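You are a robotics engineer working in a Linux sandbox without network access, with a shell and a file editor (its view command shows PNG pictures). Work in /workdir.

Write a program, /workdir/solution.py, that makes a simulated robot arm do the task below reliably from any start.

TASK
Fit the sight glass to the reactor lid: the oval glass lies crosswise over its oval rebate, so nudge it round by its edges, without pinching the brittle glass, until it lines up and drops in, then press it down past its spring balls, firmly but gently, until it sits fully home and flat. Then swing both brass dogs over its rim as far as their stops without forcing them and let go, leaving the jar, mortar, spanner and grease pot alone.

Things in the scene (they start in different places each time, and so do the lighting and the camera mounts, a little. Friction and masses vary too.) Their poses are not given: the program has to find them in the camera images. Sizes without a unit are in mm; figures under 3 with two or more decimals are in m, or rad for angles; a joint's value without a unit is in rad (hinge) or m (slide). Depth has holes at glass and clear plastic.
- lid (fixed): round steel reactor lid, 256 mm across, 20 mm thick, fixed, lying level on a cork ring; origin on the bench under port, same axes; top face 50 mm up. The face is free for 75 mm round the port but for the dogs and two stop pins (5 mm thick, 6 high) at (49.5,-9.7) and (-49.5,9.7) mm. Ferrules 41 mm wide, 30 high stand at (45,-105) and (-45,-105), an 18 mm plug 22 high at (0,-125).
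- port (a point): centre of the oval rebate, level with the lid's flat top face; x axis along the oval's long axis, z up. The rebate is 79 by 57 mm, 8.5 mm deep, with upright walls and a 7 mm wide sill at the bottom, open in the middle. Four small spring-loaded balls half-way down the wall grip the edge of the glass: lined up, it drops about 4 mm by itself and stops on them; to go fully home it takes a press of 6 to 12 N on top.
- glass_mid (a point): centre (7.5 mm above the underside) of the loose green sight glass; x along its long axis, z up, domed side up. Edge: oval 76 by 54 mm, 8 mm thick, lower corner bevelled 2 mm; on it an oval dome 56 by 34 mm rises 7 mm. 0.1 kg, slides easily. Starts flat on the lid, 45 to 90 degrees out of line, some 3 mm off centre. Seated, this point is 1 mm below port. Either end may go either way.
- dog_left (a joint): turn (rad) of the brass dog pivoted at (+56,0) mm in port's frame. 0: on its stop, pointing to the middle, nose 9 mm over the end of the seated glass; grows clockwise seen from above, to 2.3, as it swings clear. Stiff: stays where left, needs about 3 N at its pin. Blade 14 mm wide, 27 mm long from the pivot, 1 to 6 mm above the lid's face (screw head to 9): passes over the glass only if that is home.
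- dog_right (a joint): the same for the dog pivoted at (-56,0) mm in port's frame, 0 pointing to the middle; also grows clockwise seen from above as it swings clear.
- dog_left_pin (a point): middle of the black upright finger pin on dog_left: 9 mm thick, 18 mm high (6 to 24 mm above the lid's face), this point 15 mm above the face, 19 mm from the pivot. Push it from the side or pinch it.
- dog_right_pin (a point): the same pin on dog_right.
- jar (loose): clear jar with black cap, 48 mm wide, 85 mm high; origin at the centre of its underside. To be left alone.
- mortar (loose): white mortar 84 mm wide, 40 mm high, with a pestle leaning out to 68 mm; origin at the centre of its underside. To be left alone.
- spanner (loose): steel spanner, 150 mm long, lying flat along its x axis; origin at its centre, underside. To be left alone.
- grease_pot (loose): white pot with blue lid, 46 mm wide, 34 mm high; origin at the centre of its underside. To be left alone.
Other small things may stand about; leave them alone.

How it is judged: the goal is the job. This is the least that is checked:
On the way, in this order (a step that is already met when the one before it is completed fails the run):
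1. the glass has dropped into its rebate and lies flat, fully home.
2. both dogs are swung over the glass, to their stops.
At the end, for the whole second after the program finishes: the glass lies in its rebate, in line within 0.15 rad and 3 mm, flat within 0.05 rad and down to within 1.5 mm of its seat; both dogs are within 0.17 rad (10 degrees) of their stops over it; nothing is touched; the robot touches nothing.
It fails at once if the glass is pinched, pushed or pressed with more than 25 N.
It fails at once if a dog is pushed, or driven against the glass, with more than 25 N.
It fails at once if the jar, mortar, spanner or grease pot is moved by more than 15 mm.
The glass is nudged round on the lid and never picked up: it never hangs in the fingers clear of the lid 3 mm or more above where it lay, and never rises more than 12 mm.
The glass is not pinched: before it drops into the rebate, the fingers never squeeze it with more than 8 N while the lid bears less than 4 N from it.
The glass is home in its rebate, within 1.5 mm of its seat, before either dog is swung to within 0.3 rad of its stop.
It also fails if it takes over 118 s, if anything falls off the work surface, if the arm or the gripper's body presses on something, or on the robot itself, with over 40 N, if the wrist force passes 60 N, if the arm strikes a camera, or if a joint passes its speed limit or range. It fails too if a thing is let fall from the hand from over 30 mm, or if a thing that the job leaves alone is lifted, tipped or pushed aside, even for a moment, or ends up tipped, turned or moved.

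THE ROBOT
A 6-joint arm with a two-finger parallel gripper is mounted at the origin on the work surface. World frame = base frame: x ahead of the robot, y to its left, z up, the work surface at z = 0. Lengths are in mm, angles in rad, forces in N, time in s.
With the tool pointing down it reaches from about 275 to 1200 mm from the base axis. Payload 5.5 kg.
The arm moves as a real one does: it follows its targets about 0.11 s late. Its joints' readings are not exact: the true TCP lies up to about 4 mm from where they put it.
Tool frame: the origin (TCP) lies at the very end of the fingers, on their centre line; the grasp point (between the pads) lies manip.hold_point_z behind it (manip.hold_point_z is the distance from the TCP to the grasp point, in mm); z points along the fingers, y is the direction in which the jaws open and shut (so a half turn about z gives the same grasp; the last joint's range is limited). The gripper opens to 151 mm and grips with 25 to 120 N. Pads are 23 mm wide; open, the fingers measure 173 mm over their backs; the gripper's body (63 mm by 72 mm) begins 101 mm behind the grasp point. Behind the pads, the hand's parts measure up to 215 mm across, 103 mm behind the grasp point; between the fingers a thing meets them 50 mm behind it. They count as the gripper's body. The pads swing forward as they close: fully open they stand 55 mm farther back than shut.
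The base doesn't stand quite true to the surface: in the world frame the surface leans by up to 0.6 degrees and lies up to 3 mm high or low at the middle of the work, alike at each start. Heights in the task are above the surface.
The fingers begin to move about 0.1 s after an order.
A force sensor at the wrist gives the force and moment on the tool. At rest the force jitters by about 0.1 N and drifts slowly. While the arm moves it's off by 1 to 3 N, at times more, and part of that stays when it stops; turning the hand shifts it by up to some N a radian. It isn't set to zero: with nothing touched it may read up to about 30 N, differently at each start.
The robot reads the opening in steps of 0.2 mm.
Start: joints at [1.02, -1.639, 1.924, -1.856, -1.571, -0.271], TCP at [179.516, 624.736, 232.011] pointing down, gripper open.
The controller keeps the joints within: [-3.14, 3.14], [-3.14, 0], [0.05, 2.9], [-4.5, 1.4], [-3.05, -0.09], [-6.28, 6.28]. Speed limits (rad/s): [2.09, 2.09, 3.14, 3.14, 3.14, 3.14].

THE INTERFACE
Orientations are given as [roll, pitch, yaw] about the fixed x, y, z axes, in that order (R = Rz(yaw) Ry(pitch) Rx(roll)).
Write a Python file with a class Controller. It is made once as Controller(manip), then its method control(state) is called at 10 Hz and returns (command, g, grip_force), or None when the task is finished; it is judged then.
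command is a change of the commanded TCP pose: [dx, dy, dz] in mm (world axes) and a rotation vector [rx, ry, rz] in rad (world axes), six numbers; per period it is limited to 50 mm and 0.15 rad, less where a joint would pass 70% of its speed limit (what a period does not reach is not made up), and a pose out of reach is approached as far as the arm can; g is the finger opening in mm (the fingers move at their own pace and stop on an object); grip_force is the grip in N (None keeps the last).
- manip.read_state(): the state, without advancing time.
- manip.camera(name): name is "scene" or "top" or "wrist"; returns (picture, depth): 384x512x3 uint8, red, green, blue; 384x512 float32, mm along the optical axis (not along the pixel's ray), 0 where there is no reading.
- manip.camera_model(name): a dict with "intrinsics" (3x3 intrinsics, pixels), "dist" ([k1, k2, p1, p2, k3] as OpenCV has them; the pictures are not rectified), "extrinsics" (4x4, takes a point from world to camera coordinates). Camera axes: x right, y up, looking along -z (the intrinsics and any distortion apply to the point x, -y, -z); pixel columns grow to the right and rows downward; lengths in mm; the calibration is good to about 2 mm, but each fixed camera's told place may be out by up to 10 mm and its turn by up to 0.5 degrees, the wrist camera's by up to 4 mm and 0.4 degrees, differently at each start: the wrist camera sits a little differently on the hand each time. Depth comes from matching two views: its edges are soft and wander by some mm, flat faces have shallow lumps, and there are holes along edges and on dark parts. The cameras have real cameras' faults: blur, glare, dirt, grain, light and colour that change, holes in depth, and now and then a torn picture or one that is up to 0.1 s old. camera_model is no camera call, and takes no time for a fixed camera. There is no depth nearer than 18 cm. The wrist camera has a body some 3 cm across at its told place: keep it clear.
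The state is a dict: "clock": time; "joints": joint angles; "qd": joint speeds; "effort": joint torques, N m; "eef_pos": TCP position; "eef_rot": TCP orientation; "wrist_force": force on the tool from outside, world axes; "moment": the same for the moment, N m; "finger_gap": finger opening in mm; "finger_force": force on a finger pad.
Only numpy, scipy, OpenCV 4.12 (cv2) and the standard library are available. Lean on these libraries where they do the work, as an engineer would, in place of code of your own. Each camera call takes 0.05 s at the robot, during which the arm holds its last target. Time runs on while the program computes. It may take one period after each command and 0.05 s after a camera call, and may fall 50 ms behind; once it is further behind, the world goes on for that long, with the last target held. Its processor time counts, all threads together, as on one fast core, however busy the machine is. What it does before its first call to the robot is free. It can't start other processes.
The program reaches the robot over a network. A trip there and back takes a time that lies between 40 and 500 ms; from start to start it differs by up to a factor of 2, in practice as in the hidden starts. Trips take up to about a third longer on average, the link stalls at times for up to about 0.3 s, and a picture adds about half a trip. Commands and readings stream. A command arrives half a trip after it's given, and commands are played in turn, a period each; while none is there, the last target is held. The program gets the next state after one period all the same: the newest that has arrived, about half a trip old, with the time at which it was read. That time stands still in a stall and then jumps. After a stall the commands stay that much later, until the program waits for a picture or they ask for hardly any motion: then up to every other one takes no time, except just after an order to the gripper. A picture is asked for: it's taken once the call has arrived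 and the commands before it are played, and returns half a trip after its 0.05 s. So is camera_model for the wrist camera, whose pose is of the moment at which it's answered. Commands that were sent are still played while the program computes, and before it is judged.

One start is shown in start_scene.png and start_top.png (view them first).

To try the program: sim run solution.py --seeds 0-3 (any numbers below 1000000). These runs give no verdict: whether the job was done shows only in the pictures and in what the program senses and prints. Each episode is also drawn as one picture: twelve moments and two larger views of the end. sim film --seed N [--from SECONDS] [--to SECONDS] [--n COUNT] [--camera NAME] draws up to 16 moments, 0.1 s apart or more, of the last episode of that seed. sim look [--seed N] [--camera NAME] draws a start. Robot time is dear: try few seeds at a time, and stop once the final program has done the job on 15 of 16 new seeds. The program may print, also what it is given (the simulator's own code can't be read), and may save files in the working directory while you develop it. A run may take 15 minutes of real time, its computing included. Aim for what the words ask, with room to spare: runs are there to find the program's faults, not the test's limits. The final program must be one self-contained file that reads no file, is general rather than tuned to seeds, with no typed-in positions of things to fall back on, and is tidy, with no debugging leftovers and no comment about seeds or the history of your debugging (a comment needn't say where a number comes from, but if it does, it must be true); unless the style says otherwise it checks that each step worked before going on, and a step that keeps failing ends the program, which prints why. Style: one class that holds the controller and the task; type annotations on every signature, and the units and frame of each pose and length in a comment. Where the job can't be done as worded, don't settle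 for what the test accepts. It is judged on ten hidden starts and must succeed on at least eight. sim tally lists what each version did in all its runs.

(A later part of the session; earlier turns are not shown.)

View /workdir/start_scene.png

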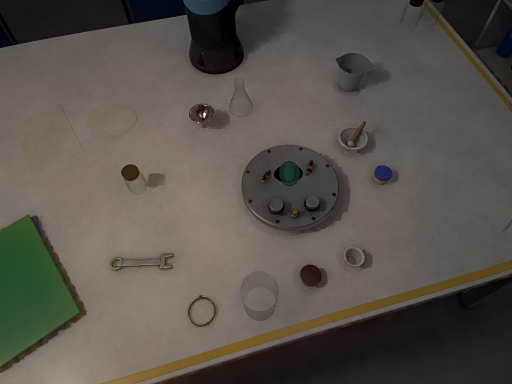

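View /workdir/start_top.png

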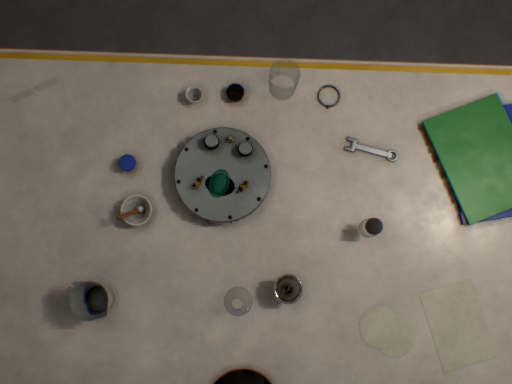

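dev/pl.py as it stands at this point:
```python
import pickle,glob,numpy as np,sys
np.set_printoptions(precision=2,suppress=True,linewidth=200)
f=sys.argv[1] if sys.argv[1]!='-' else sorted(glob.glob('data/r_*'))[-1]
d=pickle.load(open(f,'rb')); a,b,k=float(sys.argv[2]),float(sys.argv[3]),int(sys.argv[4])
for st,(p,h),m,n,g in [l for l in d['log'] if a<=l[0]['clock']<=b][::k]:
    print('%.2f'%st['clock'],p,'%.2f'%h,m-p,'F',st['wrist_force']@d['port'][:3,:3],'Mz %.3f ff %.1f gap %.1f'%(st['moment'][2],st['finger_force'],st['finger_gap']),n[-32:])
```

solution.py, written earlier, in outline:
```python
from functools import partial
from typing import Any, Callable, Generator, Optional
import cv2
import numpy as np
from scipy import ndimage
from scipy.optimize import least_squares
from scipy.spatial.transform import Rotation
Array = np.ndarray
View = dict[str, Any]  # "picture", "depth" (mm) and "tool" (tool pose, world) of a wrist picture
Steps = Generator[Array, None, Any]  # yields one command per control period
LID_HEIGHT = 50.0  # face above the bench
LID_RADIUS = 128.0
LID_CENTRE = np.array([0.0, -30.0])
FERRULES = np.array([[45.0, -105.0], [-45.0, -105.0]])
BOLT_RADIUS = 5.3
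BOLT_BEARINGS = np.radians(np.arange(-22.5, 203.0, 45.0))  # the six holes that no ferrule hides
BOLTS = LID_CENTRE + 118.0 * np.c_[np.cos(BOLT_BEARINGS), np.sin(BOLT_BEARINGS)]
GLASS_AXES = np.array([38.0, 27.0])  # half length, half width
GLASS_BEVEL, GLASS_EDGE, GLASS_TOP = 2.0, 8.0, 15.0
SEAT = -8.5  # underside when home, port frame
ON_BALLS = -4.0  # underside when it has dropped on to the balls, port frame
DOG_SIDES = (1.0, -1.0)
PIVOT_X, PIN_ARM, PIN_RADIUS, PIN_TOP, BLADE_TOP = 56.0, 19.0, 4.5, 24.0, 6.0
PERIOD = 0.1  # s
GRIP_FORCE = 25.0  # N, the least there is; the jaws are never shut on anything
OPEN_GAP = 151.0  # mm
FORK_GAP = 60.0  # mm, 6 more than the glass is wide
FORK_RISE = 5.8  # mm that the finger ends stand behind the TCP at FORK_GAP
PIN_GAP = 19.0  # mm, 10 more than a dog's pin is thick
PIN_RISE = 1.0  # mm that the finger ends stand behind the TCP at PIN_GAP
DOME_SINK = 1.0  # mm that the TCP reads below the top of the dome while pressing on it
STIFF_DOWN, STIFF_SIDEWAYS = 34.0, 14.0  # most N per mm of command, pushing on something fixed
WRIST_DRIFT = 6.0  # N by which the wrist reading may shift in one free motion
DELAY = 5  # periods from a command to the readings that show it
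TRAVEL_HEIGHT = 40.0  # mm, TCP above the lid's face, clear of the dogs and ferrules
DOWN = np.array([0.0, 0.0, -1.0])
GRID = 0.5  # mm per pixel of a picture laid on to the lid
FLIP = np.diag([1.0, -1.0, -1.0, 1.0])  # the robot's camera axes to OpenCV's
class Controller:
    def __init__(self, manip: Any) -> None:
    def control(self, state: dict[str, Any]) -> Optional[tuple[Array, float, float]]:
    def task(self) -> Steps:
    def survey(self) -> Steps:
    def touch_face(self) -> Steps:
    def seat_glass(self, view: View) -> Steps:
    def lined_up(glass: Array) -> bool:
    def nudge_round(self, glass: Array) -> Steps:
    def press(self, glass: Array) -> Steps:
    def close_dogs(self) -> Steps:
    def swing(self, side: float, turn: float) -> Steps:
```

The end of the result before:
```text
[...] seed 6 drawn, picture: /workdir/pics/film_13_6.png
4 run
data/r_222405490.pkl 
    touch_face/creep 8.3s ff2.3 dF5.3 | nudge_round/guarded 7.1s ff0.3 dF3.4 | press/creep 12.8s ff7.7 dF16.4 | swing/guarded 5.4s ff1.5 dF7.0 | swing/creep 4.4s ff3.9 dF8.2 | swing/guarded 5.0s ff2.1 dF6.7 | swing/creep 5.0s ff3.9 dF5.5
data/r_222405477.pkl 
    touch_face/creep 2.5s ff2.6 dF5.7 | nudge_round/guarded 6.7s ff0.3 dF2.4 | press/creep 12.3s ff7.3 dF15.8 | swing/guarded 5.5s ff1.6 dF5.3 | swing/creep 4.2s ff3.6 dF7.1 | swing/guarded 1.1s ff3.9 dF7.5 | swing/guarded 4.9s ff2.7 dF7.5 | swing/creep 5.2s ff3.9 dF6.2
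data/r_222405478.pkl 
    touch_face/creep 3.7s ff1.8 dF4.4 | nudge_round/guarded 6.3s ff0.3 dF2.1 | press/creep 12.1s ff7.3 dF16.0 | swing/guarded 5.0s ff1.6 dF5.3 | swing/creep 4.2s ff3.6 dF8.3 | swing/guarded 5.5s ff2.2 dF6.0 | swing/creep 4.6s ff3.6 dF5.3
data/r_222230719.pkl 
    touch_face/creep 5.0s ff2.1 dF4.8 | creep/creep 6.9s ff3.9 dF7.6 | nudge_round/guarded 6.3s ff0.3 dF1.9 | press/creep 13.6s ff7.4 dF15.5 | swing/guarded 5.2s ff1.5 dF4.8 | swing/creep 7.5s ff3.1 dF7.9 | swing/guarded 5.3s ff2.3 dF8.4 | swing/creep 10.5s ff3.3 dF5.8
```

```bash
cd /workdir; python3 dev/pl.py data/r_222405477.pkl 58.5 72 1 | cut -c1-125| awk 'NR<45 || NR>70'; sim film --seed 4 --from 59.5 --to 62 --n 6 --camera wrist
```

```text
58.57 [-4.16 -9.8  40.  ] -0.83 [26.44  4.09  0.01] F [-1.23  4.11 -1.46] Mz -0.057 ff 0.0 gap 18.9 close_dogs/swing/move
58.67 [-11.65 -10.96  40.  ] -0.96 [26.7   4.08  0.05] F [-0.74  5.14 -1.76] Mz -0.063 ff 0.0 gap 18.9 close_dogs/swing/move
58.73 [-19.14 -12.12  40.  ] -1.09 [29.91  4.61  0.02] F [-1.45  4.63 -1.53] Mz -0.061 ff 0.0 gap 18.9 close_dogs/swing/move
58.88 [-26.62 -13.28  40.  ] -1.22 [26.18  4.02  0.02] F [-0.4   5.35 -0.96] Mz -0.056 ff 0.0 gap 18.9 close_dogs/swing/move
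58.96 [-34.11 -14.44  40.  ] -1.35 [28.1   4.33  0.02] F [-1.29  5.23 -2.14] Mz -0.060 ff 0.0 gap 18.9 close_dogs/swing/move
59.08 [-41.6 -15.6  40. ] -1.48 [26.83  4.12  0.01] F [-0.91  5.04 -2.33] Mz -0.052 ff 0.0 gap 18.9 close_dogs/swing/move
59.18 [-47.84 -16.57  40.  ] -1.58 [24.93  3.8   0.05] F [ 0.    5.73 -1.85] Mz -0.057 ff 0.0 gap 18.9 close_dogs/swing/move
59.26 [-52.83 -17.34  40.  ] -1.67 [24.32  3.72  0.02] F [-0.26  6.17 -1.53] Mz -0.042 ff 0.0 gap 18.9 close_dogs/swing/move
59.38 [-56.57 -17.92  40.  ] -1.74 [19.33  2.95  0.04] F [-0.01  6.09 -2.42] Mz -0.051 ff 0.0 gap 18.9 close_dogs/swing/move
59.46 [-59.07 -18.31  40.  ] -1.78 [16.05  2.41  0.05] F [ 1.    5.15 -1.52] Mz -0.032 ff 0.0 gap 18.9 close_dogs/swing/move
59.54 [-60.32 -18.5   40.  ] -1.80 [12.31  1.88  0.01] F [ 0.98  5.38 -2.26] Mz -0.042 ff 0.0 gap 18.9 close_dogs/swing/move
59.66 [-60.32 -18.5   40.  ] -1.80 [6.73 1.   0.05] F [ 1.32  4.36 -1.69] Mz -0.044 ff 0.0 gap 18.9 close_dogs/swing/settle
59.77 [-60.32 -18.5   40.  ] -1.80 [2.84 0.43 0.01] F [ 0.62  4.56 -1.74] Mz -0.034 ff 0.0 gap 18.9 close_dogs/swing/settle
59.86 [-60.32 -18.5   40.  ] -1.80 [1.14 0.16 0.02] F [ 0.27  4.62 -1.79] Mz -0.023 ff 0.0 gap 18.9 close_dogs/swing/settle
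59.98 [-60.32 -18.5   40.  ] -1.80 [ 0.14  0.03 -0.01] F [ 0.41  4.41 -1.73] Mz -0.031 ff 0.0 gap 18.9 close_dogs/swing/settl
60.08 [-60.32 -18.5   40.  ] -1.80 [ 0.03  0.01 -0.01] F [ 0.8   4.55 -1.4 ] Mz -0.036 ff 0.0 gap 18.9 close_dogs/swing/settl
60.16 [-60.32 -18.5   39.27] -1.80 [0.02 0.01 0.73] F [ 0.6   4.6  -1.57] Mz -0.031 ff 0.0 gap 18.9 close_dogs/swing/guarded
60.23 [-60.32 -18.5   37.82] -1.80 [ 0.   -0.05  2.23] F [ 0.55  4.6  -1.66] Mz -0.025 ff 0.0 gap 18.9 close_dogs/swing/guard
60.38 [-60.32 -18.5   35.65] -1.80 [ 0.01 -0.03  4.37] F [ 0.62  4.74 -1.36] Mz -0.024 ff 0.0 gap 18.9 close_dogs/swing/guard
60.45 [-60.32 -18.5   32.75] -1.80 [-0.02 -0.01  7.01] F [ 0.64  4.68 -1.23] Mz -0.019 ff 0.0 gap 18.9 close_dogs/swing/guard
60.54 [-60.32 -18.5   29.12] -1.80 [-0.   -0.05  9.92] F [ 0.44  5.05 -1.15] Mz -0.031 ff 0.0 gap 18.9 close_dogs/swing/guard
60.65 [-60.32 -18.5   25.5 ] -1.80 [-0.   -0.09 11.89] F [ 0.55  4.68 -1.53] Mz -0.023 ff 0.0 gap 18.9 close_dogs/swing/guard
60.77 [-60.32 -18.5   21.87] -1.80 [ 0.   -0.11 12.78] F [ 0.66  4.49 -1.49] Mz -0.026 ff 0.0 gap 18.9 close_dogs/swing/guard
60.88 [-60.32 -18.5   18.25] -1.80 [ 0.01 -0.05 12.94] F [ 0.46  4.08 -1.48] Mz -0.026 ff 0.0 gap 18.9 close_dogs/swing/guard
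60.98 [-60.32 -18.5   15.35] -1.80 [ 0.03 -0.04 11.96] F [-0.11  4.35 -1.86] Mz -0.021 ff 0.0 gap 18.9 close_dogs/swing/guard
61.06 [-60.32 -18.5   13.17] -1.80 [ 0.01 -0.04 11.44] F [ 0.69  4.6  -1.5 ] Mz -0.026 ff 0.0 gap 18.9 close_dogs/swing/guard
61.12 [-60.32 -18.5   11.72] -1.80 [ 0.02 -0.08 10.49] F [-0.05  5.59  5.79] Mz -0.037 ff 3.9 gap 19.1 close_dogs/swing/guard
61.28 [-61.05 -18.33  11.72] -1.80 [ 0.47 -0.41  5.37] F [-1.71  4.69  0.8 ] Mz -0.027 ff 1.4 gap 19.1 close_dogs/swing/move
61.37 [-62.51 -17.99  11.72] -1.80 [ 1.95 -0.68  3.15] F [-2.28  5.55  0.9 ] Mz -0.015 ff 1.4 gap 19.1 close_dogs/swing/move
61.47 [-63.24 -17.82  11.72] -1.80 [ 2.69 -0.84  1.23] F [-2.61  4.98  1.04] Mz -0.022 ff 1.4 gap 19.1 close_dogs/swing/move
61.56 [-63.24 -17.82  16.44] -1.80 [ 2.51 -0.71 -4.41] F [-0.36  4.22 -1.37] Mz -0.012 ff 0.2 gap 19.1 close_dogs/swing/lift/
61.67 [-63.24 -17.82  25.86] -1.80 [  1.5   -0.36 -14.09] F [ 0.04  4.4  -1.31] Mz -0.027 ff 0.0 gap 18.9 close_dogs/swing/li
61.77 [-63.24 -17.82  35.29] -1.80 [  0.48  -0.08 -23.52] F [ 0.35  4.39 -2.06] Mz -0.022 ff 0.0 gap 18.9 close_dogs/swing/li
61.86 [-63.24 -17.82  40.  ] -1.80 [  0.14   0.17 -26.55] F [ 0.58  4.15 -2.46] Mz -0.021 ff 0.0 gap 18.9 close_dogs/swing/li
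61.97 [-60.6  -14.58  40.  ] -1.79 [ -2.6   -3.03 -19.98] F [ 0.52  4.89 -1.92] Mz -0.027 ff 0.0 gap 18.9 close_dogs/look_for
62.08 [-55.33  -8.09  40.  ] -1.77 [ -7.87  -9.72 -10.23] F [ 1.08  5.02 -1.79] Mz -0.017 ff 0.0 gap 18.9 close_dogs/look_for
62.17 [-47.43   1.63  40.  ] -1.74 [-15.77 -19.65  -3.07] F [-0.32  4.36 -1.31] Mz -0.021 ff 0.0 gap 18.9 close_dogs/look_for
62.27 [-36.89  14.6   40.  ] -1.70 [-25.17 -31.29  -0.35] F [-0.61  4.44 -1.27] Mz -0.032 ff 0.0 gap 18.9 close_dogs/look_for
62.38 [-26.35  27.57  40.  ] -1.67 [-31.71 -39.18   0.04] F [-1.32  3.89 -1.68] Mz -0.026 ff 0.0 gap 18.9 close_dogs/look_for
62.48 [-15.81  40.54  40.  ] -1.63 [-35.87 -44.26   0.04] F [-0.39  3.33 -2.01] Mz -0.020 ff 0.0 gap 18.9 close_dogs/look_for
62.58 [-7.9  50.27 40.  ] -1.60 [-33.88 -41.85   0.03] F [ 0.28  4.41 -1.39] Mz -0.023 ff 0.0 gap 18.9 close_dogs/look_for/mo
62.67 [-2.63 56.76 40.  ] -1.58 [-30.55 -37.79   0.02] F [ 1.1   4.85 -1.41] Mz -0.024 ff 0.0 gap 18.9 close_dogs/look_for/mo
62.75 [ 0. 60. 40.] -1.57 [-24.42 -30.29   0.08] F [ 0.76  5.16 -0.23] Mz -0.026 ff 0.0 gap 18.9 close_dogs/look_for/move
62.87 [ 0. 60. 40.] -1.57 [-13.35 -16.6    0.06] F [ 0.91  4.93 -1.41] Mz -0.026 ff 0.0 gap 18.9 e_dogs/look_for/look/look/se
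65.92 [-60.32 -18.5   11.72] -1.80 [ 0.01 -0.05 10.48] F [-2.4   5.8   0.99] Mz -0.024 ff 1.2 gap 19.1 close_dogs/swing/guard
66.06 [-60.32 -18.5   11.  ] -1.80 [-0.24 -0.17  6.54] F [-2.47  5.1   1.12] Mz -0.023 ff 1.3 gap 19.1 close_dogs/swing/guard
66.17 [-59.99 -18.58  11.  ] -1.80 [-0.56 -0.09  3.7 ] F [-2.22  5.13  1.02] Mz -0.025 ff 1.4 gap 19.1 close_dogs/swing/guard
66.26 [-59.34 -18.73  11.  ] -1.80 [-1.18  0.05  1.97] F [-2.08  4.98  1.08] Mz -0.017 ff 1.4 gap 19.1 close_dogs/swing/guard
66.33 [-58.37 -18.96  11.  ] -1.80 [-2.16  0.28  1.02] F [-2.03  5.58  1.06] Mz -0.024 ff 1.4 gap 19.1 close_dogs/swing/guard
66.46 [-57.4  -19.18  11.  ] -1.80 [-2.99  0.5   0.25] F [-2.37  5.14  1.31] Mz -0.019 ff 1.5 gap 19.1 close_dogs/swing/guard
66.56 [-56.42 -19.41  11.  ] -1.80 [-3.6   0.45  0.31] F [-3.11  4.81  1.4 ] Mz -0.012 ff 1.7 gap 19.1 close_dogs/swing/guard
66.66 [-55.77 -19.56  11.  ] -1.80 [-3.61  0.32  0.34] F [-4.66  3.06  0.18] Mz 0.009 ff 2.2 gap 19.1 close_dogs/swing/guarde
66.77 [-55.45 -19.64  11.  ] -1.80 [-3.06 -0.07  0.44] F [-5.95  0.66 -1.21] Mz 0.031 ff 2.7 gap 19.1 close_dogs/swing/guarde
66.87 [-55.23 -19.63  11.  ] -1.79 [-2.35 -0.38  0.45] F [-5.97  1.13 -1.15] Mz 0.017 ff 2.5 gap 19.1 close_dogs/swing/guarde
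66.96 [-54.79 -19.61  11.  ] -1.77 [-1.98 -0.48  0.41] F [-5.17  1.32 -1.  ] Mz 0.025 ff 2.2 gap 19.1 close_dogs/swing/guarde
67.06 [-54.13 -19.56  11.  ] -1.73 [-2.04 -0.64  0.41] F [-4.48  1.57 -1.04] Mz 0.013 ff 2.0 gap 19.1 close_dogs/swing/guarde
67.17 [-53.26 -19.45  11.  ] -1.69 [-2.53 -0.72  0.36] F [-4.39  2.11 -0.86] Mz 0.008 ff 1.9 gap 19.1 close_dogs/swing/guarde
67.27 [-52.17 -19.27  11.  ] -1.63 [-3.28 -0.89  0.36] F [-4.21  1.92 -0.91] Mz 0.005 ff 1.9 gap 19.1 close_dogs/swing/guarde
67.38 [-50.89 -18.97  11.  ] -1.56 [-3.97 -1.19  0.37] F [-4.25  2.   -0.97] Mz 0.006 ff 1.9 gap 19.1 close_dogs/swing/guarde
67.47 [-49.62 -18.58  11.  ] -1.50 [-4.52 -1.49  0.39] F [-3.5   2.37 -1.69] Mz 0.001 ff 2.0 gap 19.1 close_dogs/swing/guarde
67.58 [-48.39 -18.11  11.  ] -1.43 [-4.69 -1.8   0.36] F [-4.26  2.47 -1.13] Mz -0.001 ff 2.0 gap 19.1 close_dogs/swing/guard
67.65 [-47.19 -17.56  11.  ] -1.36 [-5.05 -2.21  0.38] F [-3.84  1.43 -0.88] Mz -0.011 ff 2.1 gap 19.1 close_dogs/swing/guard
67.78 [-46.03 -16.93  11.  ] -1.30 [-4.58 -2.45  0.38] F [-4.3   1.48 -1.31] Mz -0.005 ff 2.1 gap 19.1 close_dogs/swing/guard
67.88 [-44.92 -16.22  11.  ] -1.23 [-4.46 -2.73  0.4 ] F [-4.36  1.24 -1.96] Mz -0.007 ff 2.1 gap 19.1 close_dogs/swing/guard
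67.94 [-43.85 -15.44  11.  ] -1.16 [-4.71 -3.2   0.39] F [-3.76  0.16 -2.07] Mz -0.001 ff 2.1 gap 19.1 close_dogs/swing/guard
68.08 [-42.84 -14.59  11.  ] -1.09 [-4.1  -3.33  0.4 ] F [-3.57  0.31 -2.69] Mz -0.007 ff 2.2 gap 19.1 close_dogs/swing/guard
68.14 [-41.89 -13.68  11.  ] -1.03 [-4.28 -3.83  0.44] F [-3.69  0.54 -2.67] Mz -0.011 ff 2.2 gap 19.1 close_dogs/swing/guard
68.27 [-41.01 -12.7   11.  ] -0.96 [-3.79 -3.92  0.44] F [-2.9   0.27 -2.58] Mz -0.010 ff 2.3 gap 19.1 close_dogs/swing/guard
68.35 [-40.19 -11.66  11.  ] -0.89 [-3.69 -4.27  0.42] F [-3.51 -0.37 -2.75] Mz -0.009 ff 2.3 gap 19.1 close_dogs/swing/guard
68.44 [-39.44 -10.57  11.  ] -0.83 [-3.48 -4.63  0.46] F [-2.47 -0.73 -3.16] Mz -0.010 ff 2.3 gap 19.1 close_dogs/swing/guard
68.58 [-38.77  -9.44  11.  ] -0.76 [-2.88 -4.54  0.43] F [-2.05 -0.7  -2.95] Mz -0.010 ff 2.4 gap 19.1 close_dogs/swing/guard
68.66 [-38.17  -8.26  11.  ] -0.69 [-2.75 -4.9   0.46] F [-2.17 -0.77 -3.21] Mz -0.027 ff 2.3 gap 19.1 close_dogs/swing/guard
68.78 [-37.66  -7.04  11.  ] -0.62 [-2.29 -4.9   0.47] F [-1.48 -1.89 -3.  ] Mz -0.014 ff 2.4 gap 19.1 close_dogs/swing/guard
68.87 [-37.23  -5.8   11.  ] -0.56 [-2.02 -5.17  0.49] F [-1.56 -1.   -3.03] Mz -0.021 ff 2.4 gap 19.1 close_dogs/swing/guard
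68.97 [-36.88  -4.52  11.  ] -0.49 [-1.72 -5.26  0.47] F [-1.27 -1.5  -3.32] Mz -0.017 ff 2.4 gap 19.1 close_dogs/swing/guard
69.07 [-36.62  -3.23  11.  ] -0.42 [-1.35 -5.38  0.5 ] F [-1.23 -1.36 -2.71] Mz -0.014 ff 2.4 gap 19.1 close_dogs/swing/guard
69.17 [-36.45  -1.92  11.  ] -0.36 [-1.03 -5.47  0.51] F [-0.63 -1.59 -3.52] Mz -0.006 ff 2.4 gap 19.1 close_dogs/swing/guard
69.22 [-36.36  -0.6   11.  ] -0.29 [-0.82 -6.05  0.52] F [-0.79 -1.88 -2.78] Mz -0.022 ff 2.4 gap 19.1 close_dogs/swing/guard
69.36 [-36.36   0.5   11.  ] -0.23 [-0.33 -5.41  0.49] F [ 0.62 -1.96 -2.97] Mz -0.022 ff 2.4 gap 19.1 close_dogs/swing/guard
69.47 [-36.4    1.38  11.  ] -0.19 [ 0.03 -4.81  0.5 ] F [ 0.47 -1.9  -3.  ] Mz -0.014 ff 2.5 gap 19.1 close_dogs/swing/guard
69.56 [-36.46   2.03  11.  ] -0.15 [ 0.21 -4.34  0.51] F [ 0.61 -1.12 -2.89] Mz -0.018 ff 2.5 gap 19.1 close_dogs/swing/guard
69.67 [-36.51   2.47  11.  ] -0.13 [ 0.32 -3.4   0.49] F [ 0.81 -1.27 -2.17] Mz -0.015 ff 2.4 gap 19.1 close_dogs/swing/guard
69.77 [-36.54   2.69  11.  ] -0.12 [ 0.4  -2.67  0.52] F [ 1.96 -1.51 -2.12] Mz -0.011 ff 2.4 gap 19.1 close_dogs/swing/guard
69.86 [-36.66   1.7   11.  ] -0.12 [ 0.5  -0.88  0.47] F [ 1.78 -0.74 -2.32] Mz -0.004 ff 2.3 gap 19.1 close_dogs/swing/move
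69.97 [-36.66   1.7   11.  ] -0.12 [ 0.48 -0.25  0.48] F [ 2.16 -0.52 -1.76] Mz -0.010 ff 2.3 gap 19.1 se_dogs/swing/creep/cr
70.08 [-36.66   1.7   11.  ] -0.12 [0.42 0.13 0.45] F [ 1.2   0.42 -1.45] Mz -0.016 ff 2.0 gap 19.1 se_dogs/swing/creep/creep
70.17 [-36.66   1.7   11.  ] -0.12 [ 0.24 -0.09  0.39] F [-0.94  3.27 -1.03] Mz -0.039 ff 0.7 gap 19.1 se_dogs/swing/creep/cr
70.23 [-36.66   1.7   11.  ] -0.12 [ 0.08 -0.1   0.19] F [-1.71  3.96 -1.16] Mz -0.057 ff 0.3 gap 19.1 se_dogs/swing/creep/cr
70.32 [-36.66   1.7   11.  ] -0.12 [ 0.04 -0.1   0.09] F [-1.87  3.82 -1.22] Mz -0.055 ff 0.3 gap 19.1 se_dogs/swing/creep/cr
70.42 [-36.66   1.7   11.  ] -0.12 [ 0.01 -0.16  0.15] F [-1.6  4.2 -1.2] Mz -0.056 ff 0.3 gap 19.1 close_dogs/swing/creep/cr
70.42 [-36.66   1.7   11.  ] -0.12 [ 0.01 -0.16  0.15] F [-1.6  4.2 -1.2] Mz -0.056 ff 0.3 gap 19.1 close_dogs/swing/creep/cr
70.64 [-36.66   1.7   11.  ] -0.12 [ 0.02 -0.11  0.09] F [-1.66  4.28 -1.13] Mz -0.061 ff 0.2 gap 19.1 close_dogs/swing/creep
70.77 [-36.66   1.88  11.  ] -0.12 [ 0.   -0.34  0.12] F [-1.88  4.15 -1.2 ] Mz -0.054 ff 0.2 gap 19.1 close_dogs/swing/creep
70.87 [-36.66   2.07  11.  ] -0.12 [ 0.02 -0.53  0.13] F [-1.45  4.12 -1.03] Mz -0.059 ff 0.2 gap 19.1 close_dogs/swing/creep
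70.96 [-36.66   2.25  11.  ] -0.12 [ 0.05 -0.69  0.09] F [-1.81  4.11 -1.02] Mz -0.057 ff 0.2 gap 19.1 close_dogs/swing/creep
71.05 [-36.66   2.44  11.  ] -0.12 [-0.01 -0.83  0.12] F [-1.7   3.73 -1.35] Mz -0.059 ff 0.5 gap 19.1 close_dogs/swing/creep
71.17 [-36.66   2.59  11.  ] -0.12 [ 0.05 -0.9   0.19] F [-1.77  2.71 -1.71] Mz -0.060 ff 1.0 gap 19.1 close_dogs/swing/creep
71.24 [-36.66   2.7   11.  ] -0.12 [-0.   -0.96  0.22] F [-1.69  1.86 -2.4 ] Mz -0.057 ff 1.4 gap 19.1 close_dogs/swing/creep
71.37 [-36.66   2.83  11.  ] -0.12 [ 0.06 -0.85  0.22] F [-1.09  1.44 -2.36] Mz -0.052 ff 1.6 gap 19.1 close_dogs/swing/creep
71.46 [-36.66   2.98  11.  ] -0.12 [ 0.07 -0.88  0.2 ] F [-0.63  1.06 -2.63] Mz -0.045 ff 1.6 gap 19.1 close_dogs/swing/creep
71.53 [-36.66   3.14  11.  ] -0.12 [ 0.11 -0.94  0.21] F [-0.4   0.86 -3.09] Mz -0.046 ff 1.7 gap 19.1 close_dogs/swing/creep
71.65 [-36.66   3.28  11.  ] -0.12 [ 0.14 -0.97  0.25] F [ 0.14  1.42 -2.97] Mz -0.037 ff 1.7 gap 19.1 close_dogs/swing/creep
71.76 [-36.66   3.43  11.  ] -0.12 [ 0.17 -0.94  0.21] F [ 0.47  1.14 -3.01] Mz -0.030 ff 1.8 gap 19.1 close_dogs/swing/creep
71.86 [-36.66   3.54  11.  ] -0.12 [ 0.19 -0.93  0.24] F [ 0.75  1.02 -2.77] Mz -0.027 ff 1.8 gap 19.1 close_dogs/swing/creep
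71.97 [-36.66   3.68  11.  ] -0.12 [ 0.25 -0.92  0.26] F [ 1.18  0.67 -2.91] Mz -0.029 ff 1.9 gap 19.1 close_dogs/swing/creep
picture: /workdir/pics/part_0_4.png
```

```bash
cd /workdir; cat > dev/v5.py <<'E'
import pickle,sys,cv2,numpy as np
sys.path.insert(0,'.')
import solution as S
rows=[]
for f in sys.argv[1:]:
    d=pickle.load(open(f,'rb')); c=S.Controller(None); c.port,c.mount,c.lens=d['port'],d['mount'],d['lens']
    print(f,[np.round([c.find_dog(v,s) or np.nan for s in (1,-1)],2).tolist() for v in d['views']])
    row=[]
    for v in [d['views'][i] for i in (4,-1)]:
        im=np.clip(c.lay_flat(v,95,24),0,255).astype(np.uint8)[:,:,::-1]; im=cv2.resize(im,None,fx=2,fy=2)
        for s in (1,-1):
            t=c.find_dog(v,s)
            if t is None: continue
            p=np.array([s*56,0])-s*c.turn(-t)@[19,0]; cv2.circle(im,tuple(((p+95)*4).round().astype(int).tolist()),18,(0,0,255),1)
        row.append(im[200:560][::-1])
    rows.append(np.hstack(row))
cv2.imwrite('pics/a.png',np.vstack(rows))
E
python3 dev/v5.py $(ls -t data/r_* | head -4)
```

View /workdir/pics/a.png

```text
data/r_222405490.pkl [[2.18, 1.92], [2.15, 1.91], [2.12, 1.96], [2.17, 1.92], [2.18, 1.92], [-0.02, 0.02]]
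data/r_222405477.pkl [[2.25, 2.06], [2.23, 1.83], [2.19, 2.1], [2.23, 1.81], [2.23, 1.8], [-0.02, 1.8], [-0.02, 0.02]]
data/r_222405478.pkl [[1.9, 2.22], [1.92, 1.98], [1.81, 2.28], [1.91, 2.23], [1.91, 2.23], [-0.03, 0.0]]
data/r_222230719.pkl [[1.99, 2.12], [2.0, 2.1], [1.92, 2.15], [2.01, 2.1], [2.01, 2.1], [-0.03, 0.0]]
```

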